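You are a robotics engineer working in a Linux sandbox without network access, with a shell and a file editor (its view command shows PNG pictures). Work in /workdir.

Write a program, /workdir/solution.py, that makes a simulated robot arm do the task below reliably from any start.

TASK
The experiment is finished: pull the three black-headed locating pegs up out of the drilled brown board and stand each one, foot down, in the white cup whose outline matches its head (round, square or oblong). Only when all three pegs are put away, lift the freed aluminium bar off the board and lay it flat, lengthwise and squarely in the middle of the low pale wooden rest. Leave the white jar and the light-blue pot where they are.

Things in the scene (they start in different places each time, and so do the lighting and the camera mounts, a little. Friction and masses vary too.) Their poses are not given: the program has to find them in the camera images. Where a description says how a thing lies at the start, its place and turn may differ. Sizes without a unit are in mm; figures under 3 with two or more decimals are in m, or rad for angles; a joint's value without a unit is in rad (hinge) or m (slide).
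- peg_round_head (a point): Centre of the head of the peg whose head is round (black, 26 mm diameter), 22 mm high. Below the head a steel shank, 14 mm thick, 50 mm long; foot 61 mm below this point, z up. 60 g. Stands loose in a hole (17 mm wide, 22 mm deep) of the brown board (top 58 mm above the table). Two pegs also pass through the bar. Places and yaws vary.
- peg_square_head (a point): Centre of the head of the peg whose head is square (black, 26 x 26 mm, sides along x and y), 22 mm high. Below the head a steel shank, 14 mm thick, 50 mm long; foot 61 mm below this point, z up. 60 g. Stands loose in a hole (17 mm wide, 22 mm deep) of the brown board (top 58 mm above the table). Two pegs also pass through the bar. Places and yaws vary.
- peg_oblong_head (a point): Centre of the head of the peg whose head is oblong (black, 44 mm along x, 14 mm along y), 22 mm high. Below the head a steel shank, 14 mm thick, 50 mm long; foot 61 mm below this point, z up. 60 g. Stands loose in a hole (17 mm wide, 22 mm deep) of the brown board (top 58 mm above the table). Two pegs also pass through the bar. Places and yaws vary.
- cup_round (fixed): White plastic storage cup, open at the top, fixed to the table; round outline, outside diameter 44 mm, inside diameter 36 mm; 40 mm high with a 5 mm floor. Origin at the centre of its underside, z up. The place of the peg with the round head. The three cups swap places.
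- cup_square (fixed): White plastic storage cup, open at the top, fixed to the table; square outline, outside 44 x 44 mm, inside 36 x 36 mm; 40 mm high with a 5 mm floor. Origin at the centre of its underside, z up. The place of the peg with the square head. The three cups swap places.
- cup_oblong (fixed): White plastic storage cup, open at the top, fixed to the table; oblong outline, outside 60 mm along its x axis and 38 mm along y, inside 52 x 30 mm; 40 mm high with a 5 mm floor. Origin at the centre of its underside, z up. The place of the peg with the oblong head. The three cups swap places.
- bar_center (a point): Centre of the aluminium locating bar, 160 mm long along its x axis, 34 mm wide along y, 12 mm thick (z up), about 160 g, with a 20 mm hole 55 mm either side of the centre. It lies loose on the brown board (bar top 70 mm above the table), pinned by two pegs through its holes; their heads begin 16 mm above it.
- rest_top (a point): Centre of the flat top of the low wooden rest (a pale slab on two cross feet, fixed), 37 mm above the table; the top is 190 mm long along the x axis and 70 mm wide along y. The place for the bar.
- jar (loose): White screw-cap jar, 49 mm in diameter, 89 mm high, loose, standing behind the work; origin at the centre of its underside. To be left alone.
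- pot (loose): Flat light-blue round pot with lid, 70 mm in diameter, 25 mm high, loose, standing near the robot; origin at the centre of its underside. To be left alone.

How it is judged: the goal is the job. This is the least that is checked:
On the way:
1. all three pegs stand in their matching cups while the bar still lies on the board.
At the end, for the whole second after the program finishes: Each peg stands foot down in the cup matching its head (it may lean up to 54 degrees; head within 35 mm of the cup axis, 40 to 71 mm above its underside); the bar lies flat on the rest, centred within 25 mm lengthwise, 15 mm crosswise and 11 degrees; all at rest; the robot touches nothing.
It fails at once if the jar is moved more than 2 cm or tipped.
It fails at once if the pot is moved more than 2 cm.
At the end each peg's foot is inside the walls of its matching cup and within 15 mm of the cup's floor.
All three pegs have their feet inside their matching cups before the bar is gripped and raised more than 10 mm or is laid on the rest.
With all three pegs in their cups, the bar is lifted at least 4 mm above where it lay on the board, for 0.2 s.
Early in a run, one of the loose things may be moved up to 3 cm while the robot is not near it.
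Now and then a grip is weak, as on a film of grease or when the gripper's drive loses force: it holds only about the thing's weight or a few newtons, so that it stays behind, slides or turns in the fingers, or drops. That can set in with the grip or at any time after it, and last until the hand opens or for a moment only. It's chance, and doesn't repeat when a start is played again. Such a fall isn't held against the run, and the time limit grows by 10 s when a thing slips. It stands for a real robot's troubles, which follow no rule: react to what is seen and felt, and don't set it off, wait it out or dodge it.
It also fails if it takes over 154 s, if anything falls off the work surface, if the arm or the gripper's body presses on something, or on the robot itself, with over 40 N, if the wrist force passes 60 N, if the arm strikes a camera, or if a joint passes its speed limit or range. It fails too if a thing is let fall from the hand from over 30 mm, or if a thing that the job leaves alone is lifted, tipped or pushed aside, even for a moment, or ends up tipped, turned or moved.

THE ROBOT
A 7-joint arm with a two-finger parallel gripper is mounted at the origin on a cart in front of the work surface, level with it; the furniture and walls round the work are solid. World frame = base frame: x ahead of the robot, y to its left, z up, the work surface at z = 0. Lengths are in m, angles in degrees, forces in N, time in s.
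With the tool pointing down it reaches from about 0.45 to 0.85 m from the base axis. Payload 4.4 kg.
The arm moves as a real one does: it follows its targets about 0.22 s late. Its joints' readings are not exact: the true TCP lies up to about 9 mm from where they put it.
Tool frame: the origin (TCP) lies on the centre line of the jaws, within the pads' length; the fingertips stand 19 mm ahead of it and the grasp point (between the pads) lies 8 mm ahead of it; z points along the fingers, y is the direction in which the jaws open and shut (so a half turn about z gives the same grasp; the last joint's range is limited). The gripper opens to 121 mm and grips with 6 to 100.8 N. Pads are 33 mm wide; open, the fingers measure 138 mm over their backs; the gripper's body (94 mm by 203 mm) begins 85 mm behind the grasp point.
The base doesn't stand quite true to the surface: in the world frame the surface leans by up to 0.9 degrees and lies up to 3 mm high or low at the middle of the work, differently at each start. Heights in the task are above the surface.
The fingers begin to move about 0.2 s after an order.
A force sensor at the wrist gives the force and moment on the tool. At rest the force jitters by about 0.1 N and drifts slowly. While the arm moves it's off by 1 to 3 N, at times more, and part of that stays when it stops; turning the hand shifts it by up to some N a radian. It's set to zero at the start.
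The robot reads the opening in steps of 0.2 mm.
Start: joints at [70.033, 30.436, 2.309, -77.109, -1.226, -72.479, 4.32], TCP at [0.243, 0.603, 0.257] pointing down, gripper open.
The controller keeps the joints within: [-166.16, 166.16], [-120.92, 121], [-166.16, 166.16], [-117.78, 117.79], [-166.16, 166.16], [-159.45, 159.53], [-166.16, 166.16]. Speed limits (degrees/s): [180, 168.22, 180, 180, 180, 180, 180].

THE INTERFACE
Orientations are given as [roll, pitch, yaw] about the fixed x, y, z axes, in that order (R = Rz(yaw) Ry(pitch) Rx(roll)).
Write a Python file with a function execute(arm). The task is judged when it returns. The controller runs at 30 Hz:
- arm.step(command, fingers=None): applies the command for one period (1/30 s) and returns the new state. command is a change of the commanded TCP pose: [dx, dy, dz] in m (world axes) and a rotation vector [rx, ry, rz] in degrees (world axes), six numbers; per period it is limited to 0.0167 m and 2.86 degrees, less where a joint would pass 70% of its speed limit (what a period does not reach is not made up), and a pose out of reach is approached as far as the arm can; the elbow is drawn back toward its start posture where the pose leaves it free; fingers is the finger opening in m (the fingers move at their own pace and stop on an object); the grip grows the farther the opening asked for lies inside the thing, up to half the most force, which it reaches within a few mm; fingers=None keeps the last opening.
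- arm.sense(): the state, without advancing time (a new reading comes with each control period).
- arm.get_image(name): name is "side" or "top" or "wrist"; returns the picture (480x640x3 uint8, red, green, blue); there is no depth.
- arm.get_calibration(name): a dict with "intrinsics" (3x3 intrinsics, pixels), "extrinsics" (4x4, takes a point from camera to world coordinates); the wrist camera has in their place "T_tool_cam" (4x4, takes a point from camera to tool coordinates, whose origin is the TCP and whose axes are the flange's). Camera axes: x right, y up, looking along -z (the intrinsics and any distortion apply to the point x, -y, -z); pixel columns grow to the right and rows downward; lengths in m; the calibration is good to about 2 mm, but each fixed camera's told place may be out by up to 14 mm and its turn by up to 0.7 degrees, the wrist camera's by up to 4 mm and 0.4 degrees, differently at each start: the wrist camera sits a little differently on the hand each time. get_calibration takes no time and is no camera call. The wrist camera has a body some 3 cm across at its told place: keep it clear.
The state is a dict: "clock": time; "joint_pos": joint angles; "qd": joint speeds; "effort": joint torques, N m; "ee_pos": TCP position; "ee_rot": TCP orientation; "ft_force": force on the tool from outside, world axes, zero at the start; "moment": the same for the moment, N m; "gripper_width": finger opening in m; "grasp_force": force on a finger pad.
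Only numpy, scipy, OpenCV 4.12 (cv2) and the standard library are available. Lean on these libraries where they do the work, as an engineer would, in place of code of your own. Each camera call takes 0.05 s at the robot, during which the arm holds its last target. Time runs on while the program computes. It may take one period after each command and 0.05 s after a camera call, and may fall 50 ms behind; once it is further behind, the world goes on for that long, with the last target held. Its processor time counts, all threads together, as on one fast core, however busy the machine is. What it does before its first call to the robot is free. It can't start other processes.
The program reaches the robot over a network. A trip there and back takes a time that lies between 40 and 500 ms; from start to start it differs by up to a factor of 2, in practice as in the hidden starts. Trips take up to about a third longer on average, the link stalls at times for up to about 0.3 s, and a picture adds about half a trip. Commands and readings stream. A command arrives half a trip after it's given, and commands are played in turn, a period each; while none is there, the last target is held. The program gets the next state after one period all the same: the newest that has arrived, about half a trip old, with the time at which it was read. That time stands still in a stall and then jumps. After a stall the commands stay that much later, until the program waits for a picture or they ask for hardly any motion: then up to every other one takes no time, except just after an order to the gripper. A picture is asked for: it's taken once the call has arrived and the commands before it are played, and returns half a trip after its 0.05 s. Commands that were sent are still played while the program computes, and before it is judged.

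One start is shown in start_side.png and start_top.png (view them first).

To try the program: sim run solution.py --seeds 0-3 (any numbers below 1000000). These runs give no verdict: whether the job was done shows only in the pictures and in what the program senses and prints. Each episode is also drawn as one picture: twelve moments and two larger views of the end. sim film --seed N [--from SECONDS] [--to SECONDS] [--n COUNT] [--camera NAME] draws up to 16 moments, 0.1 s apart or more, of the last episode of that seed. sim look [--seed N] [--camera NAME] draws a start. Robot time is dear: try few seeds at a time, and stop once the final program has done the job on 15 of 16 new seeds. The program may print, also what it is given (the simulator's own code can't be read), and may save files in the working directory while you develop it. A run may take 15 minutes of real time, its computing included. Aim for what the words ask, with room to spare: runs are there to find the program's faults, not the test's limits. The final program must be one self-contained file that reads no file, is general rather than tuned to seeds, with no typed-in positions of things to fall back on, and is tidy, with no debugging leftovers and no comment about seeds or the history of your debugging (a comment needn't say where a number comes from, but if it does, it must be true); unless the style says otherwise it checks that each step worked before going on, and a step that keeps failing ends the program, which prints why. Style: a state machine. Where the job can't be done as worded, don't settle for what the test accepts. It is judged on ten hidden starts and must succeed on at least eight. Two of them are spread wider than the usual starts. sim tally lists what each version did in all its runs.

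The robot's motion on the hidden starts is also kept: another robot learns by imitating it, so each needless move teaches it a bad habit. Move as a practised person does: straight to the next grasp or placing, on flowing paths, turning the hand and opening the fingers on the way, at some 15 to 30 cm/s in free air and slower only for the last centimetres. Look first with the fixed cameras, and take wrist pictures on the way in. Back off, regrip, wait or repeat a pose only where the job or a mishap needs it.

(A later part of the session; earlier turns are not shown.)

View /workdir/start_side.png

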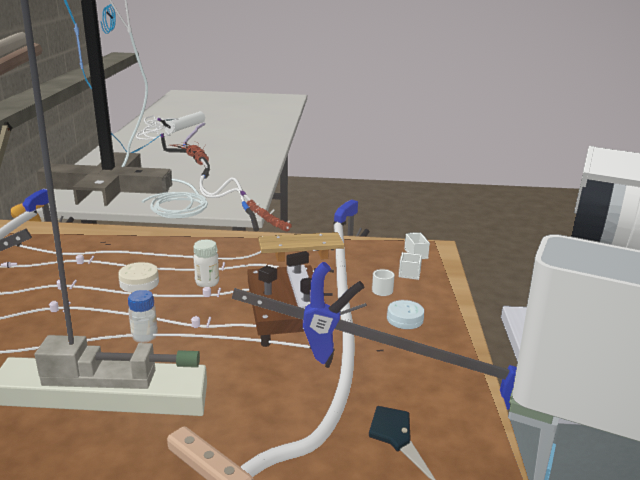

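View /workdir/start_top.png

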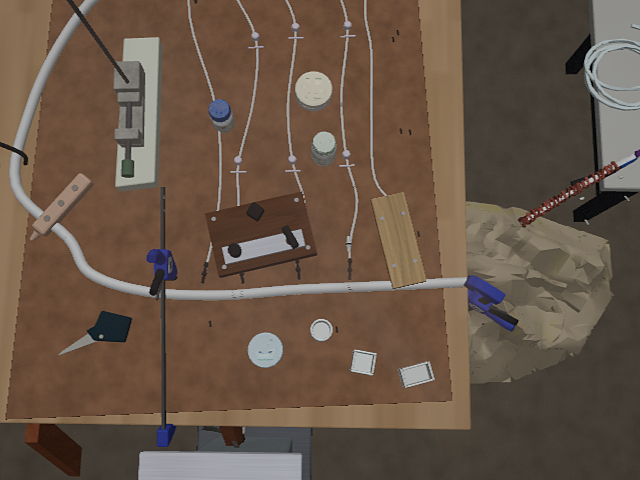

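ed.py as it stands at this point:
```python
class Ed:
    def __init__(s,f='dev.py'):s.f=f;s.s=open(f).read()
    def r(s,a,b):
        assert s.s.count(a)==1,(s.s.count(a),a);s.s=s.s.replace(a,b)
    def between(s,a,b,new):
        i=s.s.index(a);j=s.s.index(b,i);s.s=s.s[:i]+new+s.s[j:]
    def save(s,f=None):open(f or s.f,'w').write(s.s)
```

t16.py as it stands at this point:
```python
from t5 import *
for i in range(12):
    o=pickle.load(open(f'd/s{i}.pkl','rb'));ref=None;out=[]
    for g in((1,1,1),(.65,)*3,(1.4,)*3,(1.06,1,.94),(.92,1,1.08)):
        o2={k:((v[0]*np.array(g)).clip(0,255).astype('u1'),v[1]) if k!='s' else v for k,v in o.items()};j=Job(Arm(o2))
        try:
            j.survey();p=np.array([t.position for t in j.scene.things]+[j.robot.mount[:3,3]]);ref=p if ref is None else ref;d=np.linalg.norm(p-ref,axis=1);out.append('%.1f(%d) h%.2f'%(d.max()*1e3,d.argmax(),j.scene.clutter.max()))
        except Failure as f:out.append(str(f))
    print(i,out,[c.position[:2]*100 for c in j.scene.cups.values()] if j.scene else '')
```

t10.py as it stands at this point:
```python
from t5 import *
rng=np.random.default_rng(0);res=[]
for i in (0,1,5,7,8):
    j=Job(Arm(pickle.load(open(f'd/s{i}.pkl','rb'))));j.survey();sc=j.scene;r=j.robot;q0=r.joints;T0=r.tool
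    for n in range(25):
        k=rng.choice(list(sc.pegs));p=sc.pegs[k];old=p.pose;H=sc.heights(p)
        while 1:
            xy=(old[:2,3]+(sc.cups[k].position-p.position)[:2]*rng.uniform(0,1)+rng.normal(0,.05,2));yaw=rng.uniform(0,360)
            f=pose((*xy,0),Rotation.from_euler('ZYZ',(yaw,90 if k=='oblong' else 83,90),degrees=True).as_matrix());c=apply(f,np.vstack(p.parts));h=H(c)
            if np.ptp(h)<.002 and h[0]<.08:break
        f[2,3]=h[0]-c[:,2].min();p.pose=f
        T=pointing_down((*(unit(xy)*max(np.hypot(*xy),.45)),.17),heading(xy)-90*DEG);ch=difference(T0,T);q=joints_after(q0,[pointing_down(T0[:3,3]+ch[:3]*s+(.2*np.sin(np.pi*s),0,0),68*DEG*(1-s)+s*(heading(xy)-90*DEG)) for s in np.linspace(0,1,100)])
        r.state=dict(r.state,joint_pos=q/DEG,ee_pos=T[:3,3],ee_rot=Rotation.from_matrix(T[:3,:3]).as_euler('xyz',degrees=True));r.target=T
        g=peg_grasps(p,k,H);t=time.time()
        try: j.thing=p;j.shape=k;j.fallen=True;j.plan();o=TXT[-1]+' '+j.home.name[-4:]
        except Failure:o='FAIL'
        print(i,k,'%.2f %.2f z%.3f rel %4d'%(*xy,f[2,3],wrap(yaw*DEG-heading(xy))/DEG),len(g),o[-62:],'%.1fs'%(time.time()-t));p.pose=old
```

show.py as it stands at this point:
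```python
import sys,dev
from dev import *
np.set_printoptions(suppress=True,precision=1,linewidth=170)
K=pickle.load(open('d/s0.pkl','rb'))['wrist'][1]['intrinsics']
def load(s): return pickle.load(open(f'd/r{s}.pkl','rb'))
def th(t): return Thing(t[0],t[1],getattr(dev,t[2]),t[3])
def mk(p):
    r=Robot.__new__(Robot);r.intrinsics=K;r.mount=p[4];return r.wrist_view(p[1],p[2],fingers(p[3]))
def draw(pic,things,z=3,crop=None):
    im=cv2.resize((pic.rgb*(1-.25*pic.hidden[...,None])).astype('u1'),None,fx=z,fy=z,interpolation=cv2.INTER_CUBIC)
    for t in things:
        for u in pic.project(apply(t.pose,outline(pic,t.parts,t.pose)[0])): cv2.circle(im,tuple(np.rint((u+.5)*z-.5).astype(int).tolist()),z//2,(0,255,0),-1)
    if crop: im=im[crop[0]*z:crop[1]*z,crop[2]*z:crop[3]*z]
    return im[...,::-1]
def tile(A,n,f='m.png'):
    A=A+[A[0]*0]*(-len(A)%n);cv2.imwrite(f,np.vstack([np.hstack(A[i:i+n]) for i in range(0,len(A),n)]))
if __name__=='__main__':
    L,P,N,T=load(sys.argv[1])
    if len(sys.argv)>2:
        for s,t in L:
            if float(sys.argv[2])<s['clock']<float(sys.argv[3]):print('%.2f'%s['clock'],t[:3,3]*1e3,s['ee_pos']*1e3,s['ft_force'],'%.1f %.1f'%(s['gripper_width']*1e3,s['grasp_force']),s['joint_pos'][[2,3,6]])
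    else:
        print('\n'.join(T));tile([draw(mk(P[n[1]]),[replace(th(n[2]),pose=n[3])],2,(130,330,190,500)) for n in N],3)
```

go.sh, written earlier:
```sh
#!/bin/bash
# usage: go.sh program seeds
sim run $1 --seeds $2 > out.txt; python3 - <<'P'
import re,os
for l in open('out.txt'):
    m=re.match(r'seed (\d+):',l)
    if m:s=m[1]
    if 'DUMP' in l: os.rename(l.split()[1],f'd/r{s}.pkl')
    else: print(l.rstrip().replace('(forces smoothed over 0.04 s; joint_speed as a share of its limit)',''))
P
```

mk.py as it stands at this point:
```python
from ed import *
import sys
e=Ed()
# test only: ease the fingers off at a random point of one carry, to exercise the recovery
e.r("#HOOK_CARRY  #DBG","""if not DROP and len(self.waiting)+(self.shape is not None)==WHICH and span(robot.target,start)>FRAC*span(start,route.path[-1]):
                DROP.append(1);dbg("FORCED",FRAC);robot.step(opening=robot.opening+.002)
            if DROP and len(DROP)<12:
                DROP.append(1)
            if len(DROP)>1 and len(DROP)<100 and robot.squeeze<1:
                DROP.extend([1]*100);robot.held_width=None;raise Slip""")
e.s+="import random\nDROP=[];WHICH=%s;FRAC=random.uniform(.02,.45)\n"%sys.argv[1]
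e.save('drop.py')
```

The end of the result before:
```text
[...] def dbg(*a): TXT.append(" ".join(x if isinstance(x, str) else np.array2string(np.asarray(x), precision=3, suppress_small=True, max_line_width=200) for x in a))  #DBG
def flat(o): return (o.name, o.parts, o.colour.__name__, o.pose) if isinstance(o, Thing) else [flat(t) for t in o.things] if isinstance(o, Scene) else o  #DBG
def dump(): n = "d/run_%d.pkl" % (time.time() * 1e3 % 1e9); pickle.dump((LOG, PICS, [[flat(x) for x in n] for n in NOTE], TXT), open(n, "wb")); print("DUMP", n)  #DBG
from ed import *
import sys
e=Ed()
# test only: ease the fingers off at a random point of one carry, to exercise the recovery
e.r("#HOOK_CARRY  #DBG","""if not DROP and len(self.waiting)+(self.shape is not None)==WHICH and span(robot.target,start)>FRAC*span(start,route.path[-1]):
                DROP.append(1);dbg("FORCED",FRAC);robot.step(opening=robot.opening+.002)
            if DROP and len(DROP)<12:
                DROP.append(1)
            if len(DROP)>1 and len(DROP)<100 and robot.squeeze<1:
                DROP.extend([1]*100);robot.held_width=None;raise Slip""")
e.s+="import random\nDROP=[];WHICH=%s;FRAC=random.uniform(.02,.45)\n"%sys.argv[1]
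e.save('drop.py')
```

```bash
cd /workdir && cp dev.py dev_before_fix.py && cat > fx.py <<'E'
from ed import *
e=Ed()
e.r("""                    past_middle = (apply(lifted, tips) @ down).max() - min(station, 0) * down[Z]
                    if past_middle > (0.002 if part is SHANK or shape == "round" else (part @ down).min() + 0.008):
                        awkward = cost + abs(slant) + 3 * abs(jaw @ down) + 2 * (width > 0.03)
                        grasps.append(Grasp(lifted, width, width + room, awkward + 60 * (FINGER_ROOM - room)))
                        break
""","""                    local = apply(np.linalg.inv(lifted), contact)
                    held = 0.001 * np.sum((np.abs(local[:, X]) < 0.016) & (local[:, Z] < FINGERTIP - 0.002))
                    if held >= 0.007:
                        awkward = (cost + abs(slant) + 3 * abs(jaw @ down) + 2 * (width > 0.03)
                                   + 60 * (FINGER_ROOM - room) + 200 * max(0, 0.016 - held))
                        grasps.append(Grasp(lifted, width, width + room, awkward))
                        break
""")
e.r("""            to_foot = np""","""            # The line along which the pads must bear: a cylinder's widest, or a little way down a flat face.
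            contact = lattice((0, 0), (0, 0), (part[:, Z].min(), part[:, Z].max()), pitch=0.001)
            if part is not SHANK and shape != "round":
                contact = contact - 0.003 * plumb
            to_foot = np""")
e.r("""            if robot.touch_down(goal[Z, 3] + TOUCH_LEAD):
                robot.slide(UP * 0.0015)
""","""            if robot.touch_down(goal[Z, 3] - 0.005):  # the fingertips tell the height better than the camera
                robot.slide(UP * 0.0015)
                thing.pose = pose(UP * min(0, robot.target[Z, 3] - goal[Z, 3])) @ thing.pose
""")
e.r("""            print(f"No firm hold on the {self.thing.name}.")
            return self.regrip""","""            print(f"No firm hold on the {self.thing.name}.")
            return self.search if self.fallen and robot.opening < width - 0.003 else self.regrip""")
e.r("robot.step(opening=width - 0.005)","robot.step(opening=width - BITE)")
e.r("robot.step(opening=self.grasp.width - 0.005)","robot.step(opening=self.grasp.width - BITE)")
e.r("MOST_TRIES = 8\n","MOST_TRIES = 8\nBITE = 0.007  # the fingers are asked to close this far inside a thing\n")
e.r('''        """Whether a peg is about where, and just as, it was last seen."""
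''','''        """Whether a peg still stands about where it was last seen."""
        if not self.shape or self.thing.pose[Z, Z] < 0.8:
            return False
''')
e.r("found = self.shape and score > 0.7","found = score > 0.7")
e.r("""def is_warm(rgb):
    \"\"\"Wood and the brown mat, as against anything grey, white, black or blue.\"\"\"
    return rgb[..., 0] - rgb[..., 2] > 0.24 * rgb[..., 0] + 3""","""def is_warm(rgb, saturation=0.24):
    \"\"\"Wood and the brown mat, as against anything grey, white, black or blue.\"\"\"
    return rgb[..., 0] - rgb[..., 2] > saturation * rgb[..., 0] + 3""")
e.r("np.where(is_warm(rgb), rgb[..., 1], MAT_GREEN)","np.where(is_warm(rgb, PALE_SATURATION), rgb[..., 1], MAT_GREEN)")
e.r("green = rgb[..., 1] * is_warm(rgb)","green = rgb[..., 1] * is_warm(rgb, PALE_SATURATION)")
e.r("BAR_GLARE = ","PALE_SATURATION = 0.18\nBAR_GLARE = ")
e.save()
E
python3 fx.py && python3 t16.py 2>&1 | tail -20; timeout 900 python3 t10.py 2>&1 | tail -12
```

```text
0 ['0.0(0) h0.21', '0.0(2) h0.21', '0.1(2) h0.21', '0.4(2) h0.21', '1.6(2) h0.21'] [array([ 30.5, -31.7]), array([ 41.1, -16.5]), array([ 39.5, -37.3])]
1 ['0.0(0) h0.21', '0.1(9) h0.21', '0.1(3) h0.21', '0.6(4) h0.21', '0.4(3) h0.21'] [array([ 33.3, -39.2]), array([ 39.7, -31. ]), array([ 38.8, -14.8])]
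2 ['0.0(0) h0.21', '0.1(6) h0.21', '0.0(3) h0.21', '2.3(2) h0.21', '0.4(6) h0.21'] [array([ 33.5, -34.7]), array([ 43.2, -37.4]), array([ 40.7, -15. ])]
3 ['0.0(0) h0.21', '0.1(7) h0.21', '0.1(9) h0.21', '0.5(3) h0.21', '0.4(5) h0.21'] [array([ 30.5, -31.9]), array([ 40.6, -40.6]), array([ 38.5, -27.2])]
4 ['0.0(0) h0.21', '0.1(7) h0.21', '0.3(4) h0.21', '0.9(9) h0.21', '1.1(4) h0.21'] [array([ 33.4, -26.8]), array([ 28.9, -33.4]), array([ 41. , -27.5])]
5 ['0.0(0) h0.21', '0.2(4) h0.21', '0.9(5) h0.21', '1.2(5) h0.21', '2.5(5) h0.21'] [array([ 31.7, -33.2]), array([ 39.3, -25.2]), array([ 40.5, -37.9])]
6 ['0.0(0) h0.21', '0.1(2) h0.21', '0.3(2) h0.21', '0.6(6) h0.21', '0.3(3) h0.21'] [array([ 37.9, -18.6]), array([ 39.6, -30.2]), array([ 28.7, -32.5])]
7 ['0.0(0) h0.21', '0.3(2) h0.21', '0.1(9) h0.21', '0.4(3) h0.21', '0.5(2) h0.21'] [array([ 33.4, -30.1]), array([ 40. , -36.3]), array([ 32.1, -38.8])]
8 ['0.0(0) h0.21', '0.2(3) h0.21', '0.5(5) h0.21', '1.1(9) h0.21', '1.8(2) h0.21'] [array([ 40.8, -17. ]), array([ 32.9, -28.4]), array([ 40.7, -32.7])]
9 ['0.0(0) h0.21', '0.9(9) h0.21', '0.2(9) h0.21', '1.4(9) h0.21', '0.7(4) h0.21'] [array([ 32.8, -30.1]), array([ 42. , -38.2]), array([ 42.7, -28.7])]
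10 ['0.0(0) h0.21', '0.0(2) h0.21', '0.2(3) h0.21', '0.4(9) h0.21', '0.5(3) h0.21'] [array([ 36. , -22.9]), array([ 29.3, -33.1]), array([ 39. , -32.9])]
11 ['0.0(0) h0.21', '0.1(8) h0.21', '0.0(9) h0.21', '0.4(2) h0.21', '0.2(3) h0.21'] [array([ 33.4, -41.3]), array([ 35.7, -20.4]), array([ 33.6, -32. ])]
8 round 0.44 -0.13 z0.014 rel  108 0 FAIL 0.1s
8 square 0.38 -0.25 z0.014 rel -137 52 plan square peg 10.749 0.026 9.487 20.152 0. 68. 0. 0.  cup 0.3s
8 square 0.32 -0.23 z0.014 rel -110 28 an square peg 2.806 0.014 -146.201 -173.941 20. 13. 0. 0. rest 0.1s
8 oblong 0.43 -0.25 z0.007 rel   67 10 n oblong peg 11.893 0.044 -142.793 -102.424 25. 55. 0. 0.  cup 0.1s
8 square 0.28 -0.17 z0.014 rel  145 54 plan square peg 1.794 0.026 -64.468 -23.941 20. 13. 0. 0. rest 0.3s
8 square 0.44 -0.10 z0.014 rel   34 0 FAIL 0.0s
8 square 0.34 -0.17 z0.014 rel   94 54 lan square peg 2.584 0.026 -112.231 -23.941 20. 13. 0. 0. rest 0.2s
8 round 0.34 -0.14 z0.014 rel  -26 98 plan round peg 8.864 0.026 -49.339 -110.243 45. 38. 0. 0.  cup 0.3s
8 square 0.31 -0.24 z0.014 rel  -21 38 lan square peg 7.578 0.026 -58.638 -129.848 45. 38. 0. 0.  cup 0.1s
8 round 0.53 -0.22 z0.014 rel  149 44 ound peg 12.706 0.026 -54.875 -65.243 14.886 67.756 0. 0.  cup 0.1s
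8 oblong 0.41 -0.25 z0.007 rel   80 16 n oblong peg 10.381 0.044 -130.173 -102.424 25. 55. 0. 0.  cup 0.1s
8 oblong 0.36 -0.17 z0.007 rel   61 16  oblong peg 8.154 0.044 -143.93 -143.941 20. 20. 2.121 0. rest 0.2s
```

```bash
cd /workdir && timeout 900 python3 t10.py > t10.txt 2>&1; wc -l t10.txt; grep -c FAIL t10.txt; python3 mk.py 2 && sed -i 's/uniform(.02,.45)/uniform(.1,.6)/' drop.py && ./go.sh drop.py 5,10,25,26 2>&1 | tail -50
```

```text
125 t10.txt
20
seed 5: stopped at 43.12 s: the arm or the gripper's body pressed on something with over 40 N (arm wrist1 on bar_c19) (43.12 s, 8.88 s of it while the program computed)
  peaks : {'wrist_N': 52.38, 'joint_speed': 0.58}
  printed:
    The round peg slipped out of the fingers.
    The round peg has shifted in the fingers.
seed 10: ran (23.22 s, 2.6 s of it while the program computed)
  peaks : {'wrist_N': 37.02, 'joint_speed': 0.3}
  printed:
    The round peg slipped out of the fingers.
    Stopped: the round peg lies where the hand cannot get at it.
seed 25: ran (24.74 s, 4.22 s of it while the program computed)
  peaks : {'wrist_N': 23.09, 'joint_speed': 0.24}
  printed:
    The grip on the round peg is fading; putting it back.
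    The oblong peg slipped out of the fingers.
    Stopped: the oblong peg lies where the hand cannot get at it.
seed 26: ran (56.45 s, 4.14 s of it while the program computed)
  peaks : {'wrist_N': 18.36, 'joint_speed': 0.7}
  printed:
    The square peg slipped out of the fingers.
    The square peg has shifted in the fingers.
    Done: the pegs stand in their cups and the bar lies on the rest.
seed 5 drawn, picture: /workdir/pics/film_53_5.png
seed 10 drawn, picture: /workdir/pics/film_53_10.png
seed 25 drawn, picture: /workdir/pics/film_53_25.png
seed 26 drawn, picture: /workdir/pics/film_53_26.png
4 run
```

```bash
cd /workdir && for s in 10 25 5; do python3 show.py $s | sed -n '/FORCED/,$p' | grep -v '^pic\|^sync'; cp m.png m_$s.png; echo; done; python3 ends.py 5 10 25 26 2>&1 | tail -2; cat ends.py
```

View /workdir/m2.png

```text
FORCED 0.303
== search 16.108
still there 0.
still there 0.294
look1 [ 0.457 -0.157  0.018] [-0.824 -0.553  0.122] 0.674 3
look2 [ 0.468 -0.152  0.018] [-0.777 -0.617  0.122] 0.662
== reach 20.342

FORCED 0.177
== search 16.083
still there 0.
still there 0.
look1 [ 0.517 -0.237  0.025] [-0.728  0.623  0.287] 0.657 3
look2 [ 0.526 -0.238  0.039] [-0.594  0.623  0.508] 0.637
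== reach 22.067

FORCED 0.317
== search 16.042
still there 0.
still there 0.
look1 [ 0.525 -0.247  0.012] [-0.139 -0.983  0.122] 0.811 3
look2 [ 0.528 -0.241  0.012] [-0.124 -0.985  0.122] 0.799
== reach 21.
plan round peg 9.471 0.026 -97.174 -151.781 45. 38. 0. 0.
aim [  1.231  12.97    0.     -0.      0.    -81.348] 0.273 [ 0.528 -0.241  0.012]
== search 24.975
look1 [ 0.524 -0.242  0.012] [-0.17  -0.978  0.122] 0.75 3
look2 [ 0.526 -0.242  0.012] [-0.138 -0.983  0.122] 0.733
== reach 31.1
plan round peg 8.778 0.026 81.979 43.219 35. 48. 0. 0.
RETAKE 0.242
aim [ 4.615  6.18   0.    -0.    -0.    47.049] 0.699 [ 0.526 -0.242  0.012]
== grip 38.258
close [-0.479 -0.6  ] 0.64
grip True 25.298 56.309 [-8.174 -7.808 13.371]
inhand [-2.755  4.79  25.779]
== pull_out 38.9
== carry 38.9
load 0. 0.244 [  3.302   0.736  -0.604   0.    655.312   0.   ]
== line_up 40.558
load 0.243 0.166 [0.    0.    0.913 0.    0.    0.   ]
home [  1.9    -5.629   2.405   0.      0.    205.712] 0.607 [ 0.311 -0.336  0.   ]

import sys,glob,cv2,numpy as np,os
A=[]
for s in sys.argv[1:]:
    im=cv2.imread(max(glob.glob(f'pics/film_*_{s}.png'),key=os.path.getmtime));a=np.hstack([im[675:975,170:470],cv2.resize(im[850:1075,850:1075],(300,300),interpolation=cv2.INTER_CUBIC)]);cv2.putText(a,s,(5,290),0,.8,(0,255,255),2);A.append(a)
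A+=[A[0]*0]*(-len(A)%3);cv2.imwrite('m2.png',np.vstack([np.hstack(A[i:i+3]) for i in range(0,len(A),3)]))
```

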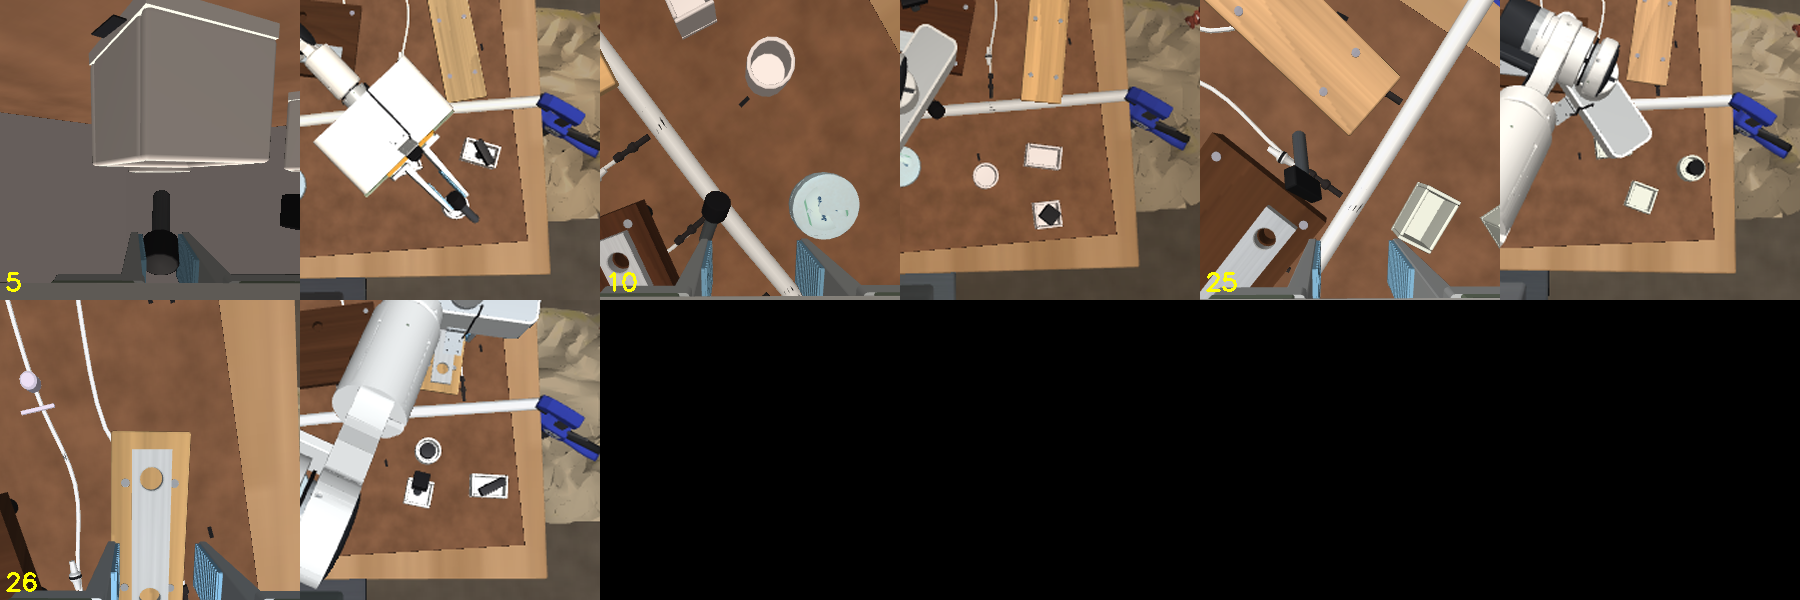

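```bash
cd /workdir && cat t10.py; cat show.py; python3 show.py 26 | sed -n '/FORCED/,/== choose/p' | grep -v '^pic\|^sync'; ls d | head -60
```

View /workdir/m_5.png

```text
from t5 import *
rng=np.random.default_rng(0);res=[]
for i in (0,1,5,7,8):
    j=Job(Arm(pickle.load(open(f'd/s{i}.pkl','rb'))));j.survey();sc=j.scene;r=j.robot;q0=r.joints;T0=r.tool
    for n in range(25):
        k=rng.choice(list(sc.pegs));p=sc.pegs[k];old=p.pose;H=sc.heights(p)
        while 1:
            xy=(old[:2,3]+(sc.cups[k].position-p.position)[:2]*rng.uniform(0,1)+rng.normal(0,.05,2));yaw=rng.uniform(0,360)
            f=pose((*xy,0),Rotation.from_euler('ZYZ',(yaw,90 if k=='oblong' else 83,90),degrees=True).as_matrix());c=apply(f,np.vstack(p.parts));h=H(c)
            if np.ptp(h)<.002 and h[0]<.08:break
        f[2,3]=h[0]-c[:,2].min();p.pose=f
        T=pointing_down((*(unit(xy)*max(np.hypot(*xy),.45)),.17),heading(xy)-90*DEG);ch=difference(T0,T);q=joints_after(q0,[pointing_down(T0[:3,3]+ch[:3]*s+(.2*np.sin(np.pi*s),0,0),68*DEG*(1-s)+s*(heading(xy)-90*DEG)) for s in np.linspace(0,1,100)])
        r.state=dict(r.state,joint_pos=q/DEG,ee_pos=T[:3,3],ee_rot=Rotation.from_matrix(T[:3,:3]).as_euler('xyz',degrees=True));r.target=T
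        g=peg_grasps(p,k,H);t=time.time()
        try: j.thing=p;j.shape=k;j.fallen=True;j.plan();o=TXT[-1]+' '+j.home.name[-4:]
        except Failure:o='FAIL'
        print(i,k,'%.2f %.2f z%.3f rel %4d'%(*xy,f[2,3],wrap(yaw*DEG-heading(xy))/DEG),len(g),o[-62:],'%.1fs'%(time.time()-t));p.pose=old
import sys,dev
from dev import *
np.set_printoptions(suppress=True,precision=1,linewidth=170)
K=pickle.load(open('d/s0.pkl','rb'))['wrist'][1]['intrinsics']
def load(s): return pickle.load(open(f'd/r{s}.pkl','rb'))
def th(t): return Thing(t[0],t[1],getattr(dev,t[2]),t[3])
def mk(p):
    r=Robot.__new__(Robot);r.intrinsics=K;r.mount=p[4];return r.wrist_view(p[1],p[2],fingers(p[3]))
def draw(pic,things,z=3,crop=None):
    im=cv2.resize((pic.rgb*(1-.25*pic.hidden[...,None])).astype('u1'),None,fx=z,fy=z,interpolation=cv2.INTER_CUBIC)
    for t in things:
        for u in pic.project(apply(t.pose,outline(pic,t.parts,t.pose)[0])): cv2.circle(im,tuple(np.rint((u+.5)*z-.5).astype(int).tolist()),z//2,(0,255,0),-1)
    if crop: im=im[crop[0]*z:crop[1]*z,crop[2]*z:crop[3]*z]
    return im[...,::-1]
def tile(A,n,f='m.png'):
    A=A+[A[0]*0]*(-len(A)%n);cv2.imwrite(f,np.vstack([np.hstack(A[i:i+n]) for i in range(0,len(A),n)]))
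if __name__=='__main__':
    L,P,N,T=load(sys.argv[1])
    if len(sys.argv)>2:
        for s,t in L:
            if float(sys.argv[2])<s['clock']<float(sys.argv[3]):print('%.2f'%s['clock'],t[:3,3]*1e3,s['ee_pos']*1e3,s['ft_force'],'%.1f %.1f'%(s['gripper_width']*1e3,s['grasp_force']),s['joint_pos'][[2,3,6]])
    else:
        print('\n'.join(T));tile([draw(mk(P[n[1]]),[replace(th(n[2]),pose=n[3])],2,(130,330,190,500)) for n in N],3)
FORCED 0.264
== search 15.317
still there 0.32
still there 0.185
look1 [ 0.397 -0.211  0.016] [-0.702 -0.701  0.122] 0.8 3
look2 [ 0.399 -0.209  0.016] [-0.696 -0.707  0.122] 0.753
== reach 21.417
plan square peg 6.092 0.026 45.459 -12.583 35. 48. 0. 0.
aim [ 3.579  2.576  0.     0.    -0.    -4.628] 0.732 [ 0.399 -0.209  0.016]
== grip 30.
close [-0.048 -0.661] 0.708
grip True 26.208 45.13 [0.499 0.159 0.364]
inhand [-1.828  2.135 16.528]
== pull_out 30.592
== carry 30.592
load 0.213 0.419 [  2.284   2.091  24.081  -0.    229.862  -0.   ]
== line_up 32.05
load 0.092 0. [0.    0.    5.722 0.    0.    0.   ]
home [-2.549 -0.211 -0.466  0.     0.    -0.386] 0.798 [ 0.335 -0.277  0.001]
== set_down 34.792
touch square cup False 5. -1.51 [-0.099  0.227 -0.5  ] 29.645
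== release 35.625
left [15.666 -1.887  0.    -0.    -0.    -1.325] 0.344
== search 36.158
still there 0.335
still there 0.559
look1 [ 0.351 -0.277  0.058] [ 0.242 -0.13   0.962] 0.881 6
look2 [ 0.354 -0.276  0.069] [ 0.168 -0.089  0.982] 0.792
== choose 40.95
r0.pkl
r1.pkl
r10.pkl
r1010.pkl
r105.pkl
r106.pkl
r107.pkl
r108.pkl
r109.pkl
r11.pkl
r12.pkl
r13.pkl
r14.pkl
r15.pkl
r16.pkl
r17.pkl
r18.pkl
r19.pkl
r2.pkl
r20.pkl
r21.pkl
r22.pkl
r23.pkl
r24.pkl
r25.pkl
r26.pkl
r3.pkl
r4.pkl
r5.pkl
r6.pkl
r7.pkl
r8.pkl
r9.pkl
s0.pkl
s1.pkl
s10.pkl
s11.pkl
s2.pkl
s3.pkl
s4.pkl
s5.pkl
s6.pkl
s7.pkl
s8.pkl
s9.pkl
survey.pkl
```

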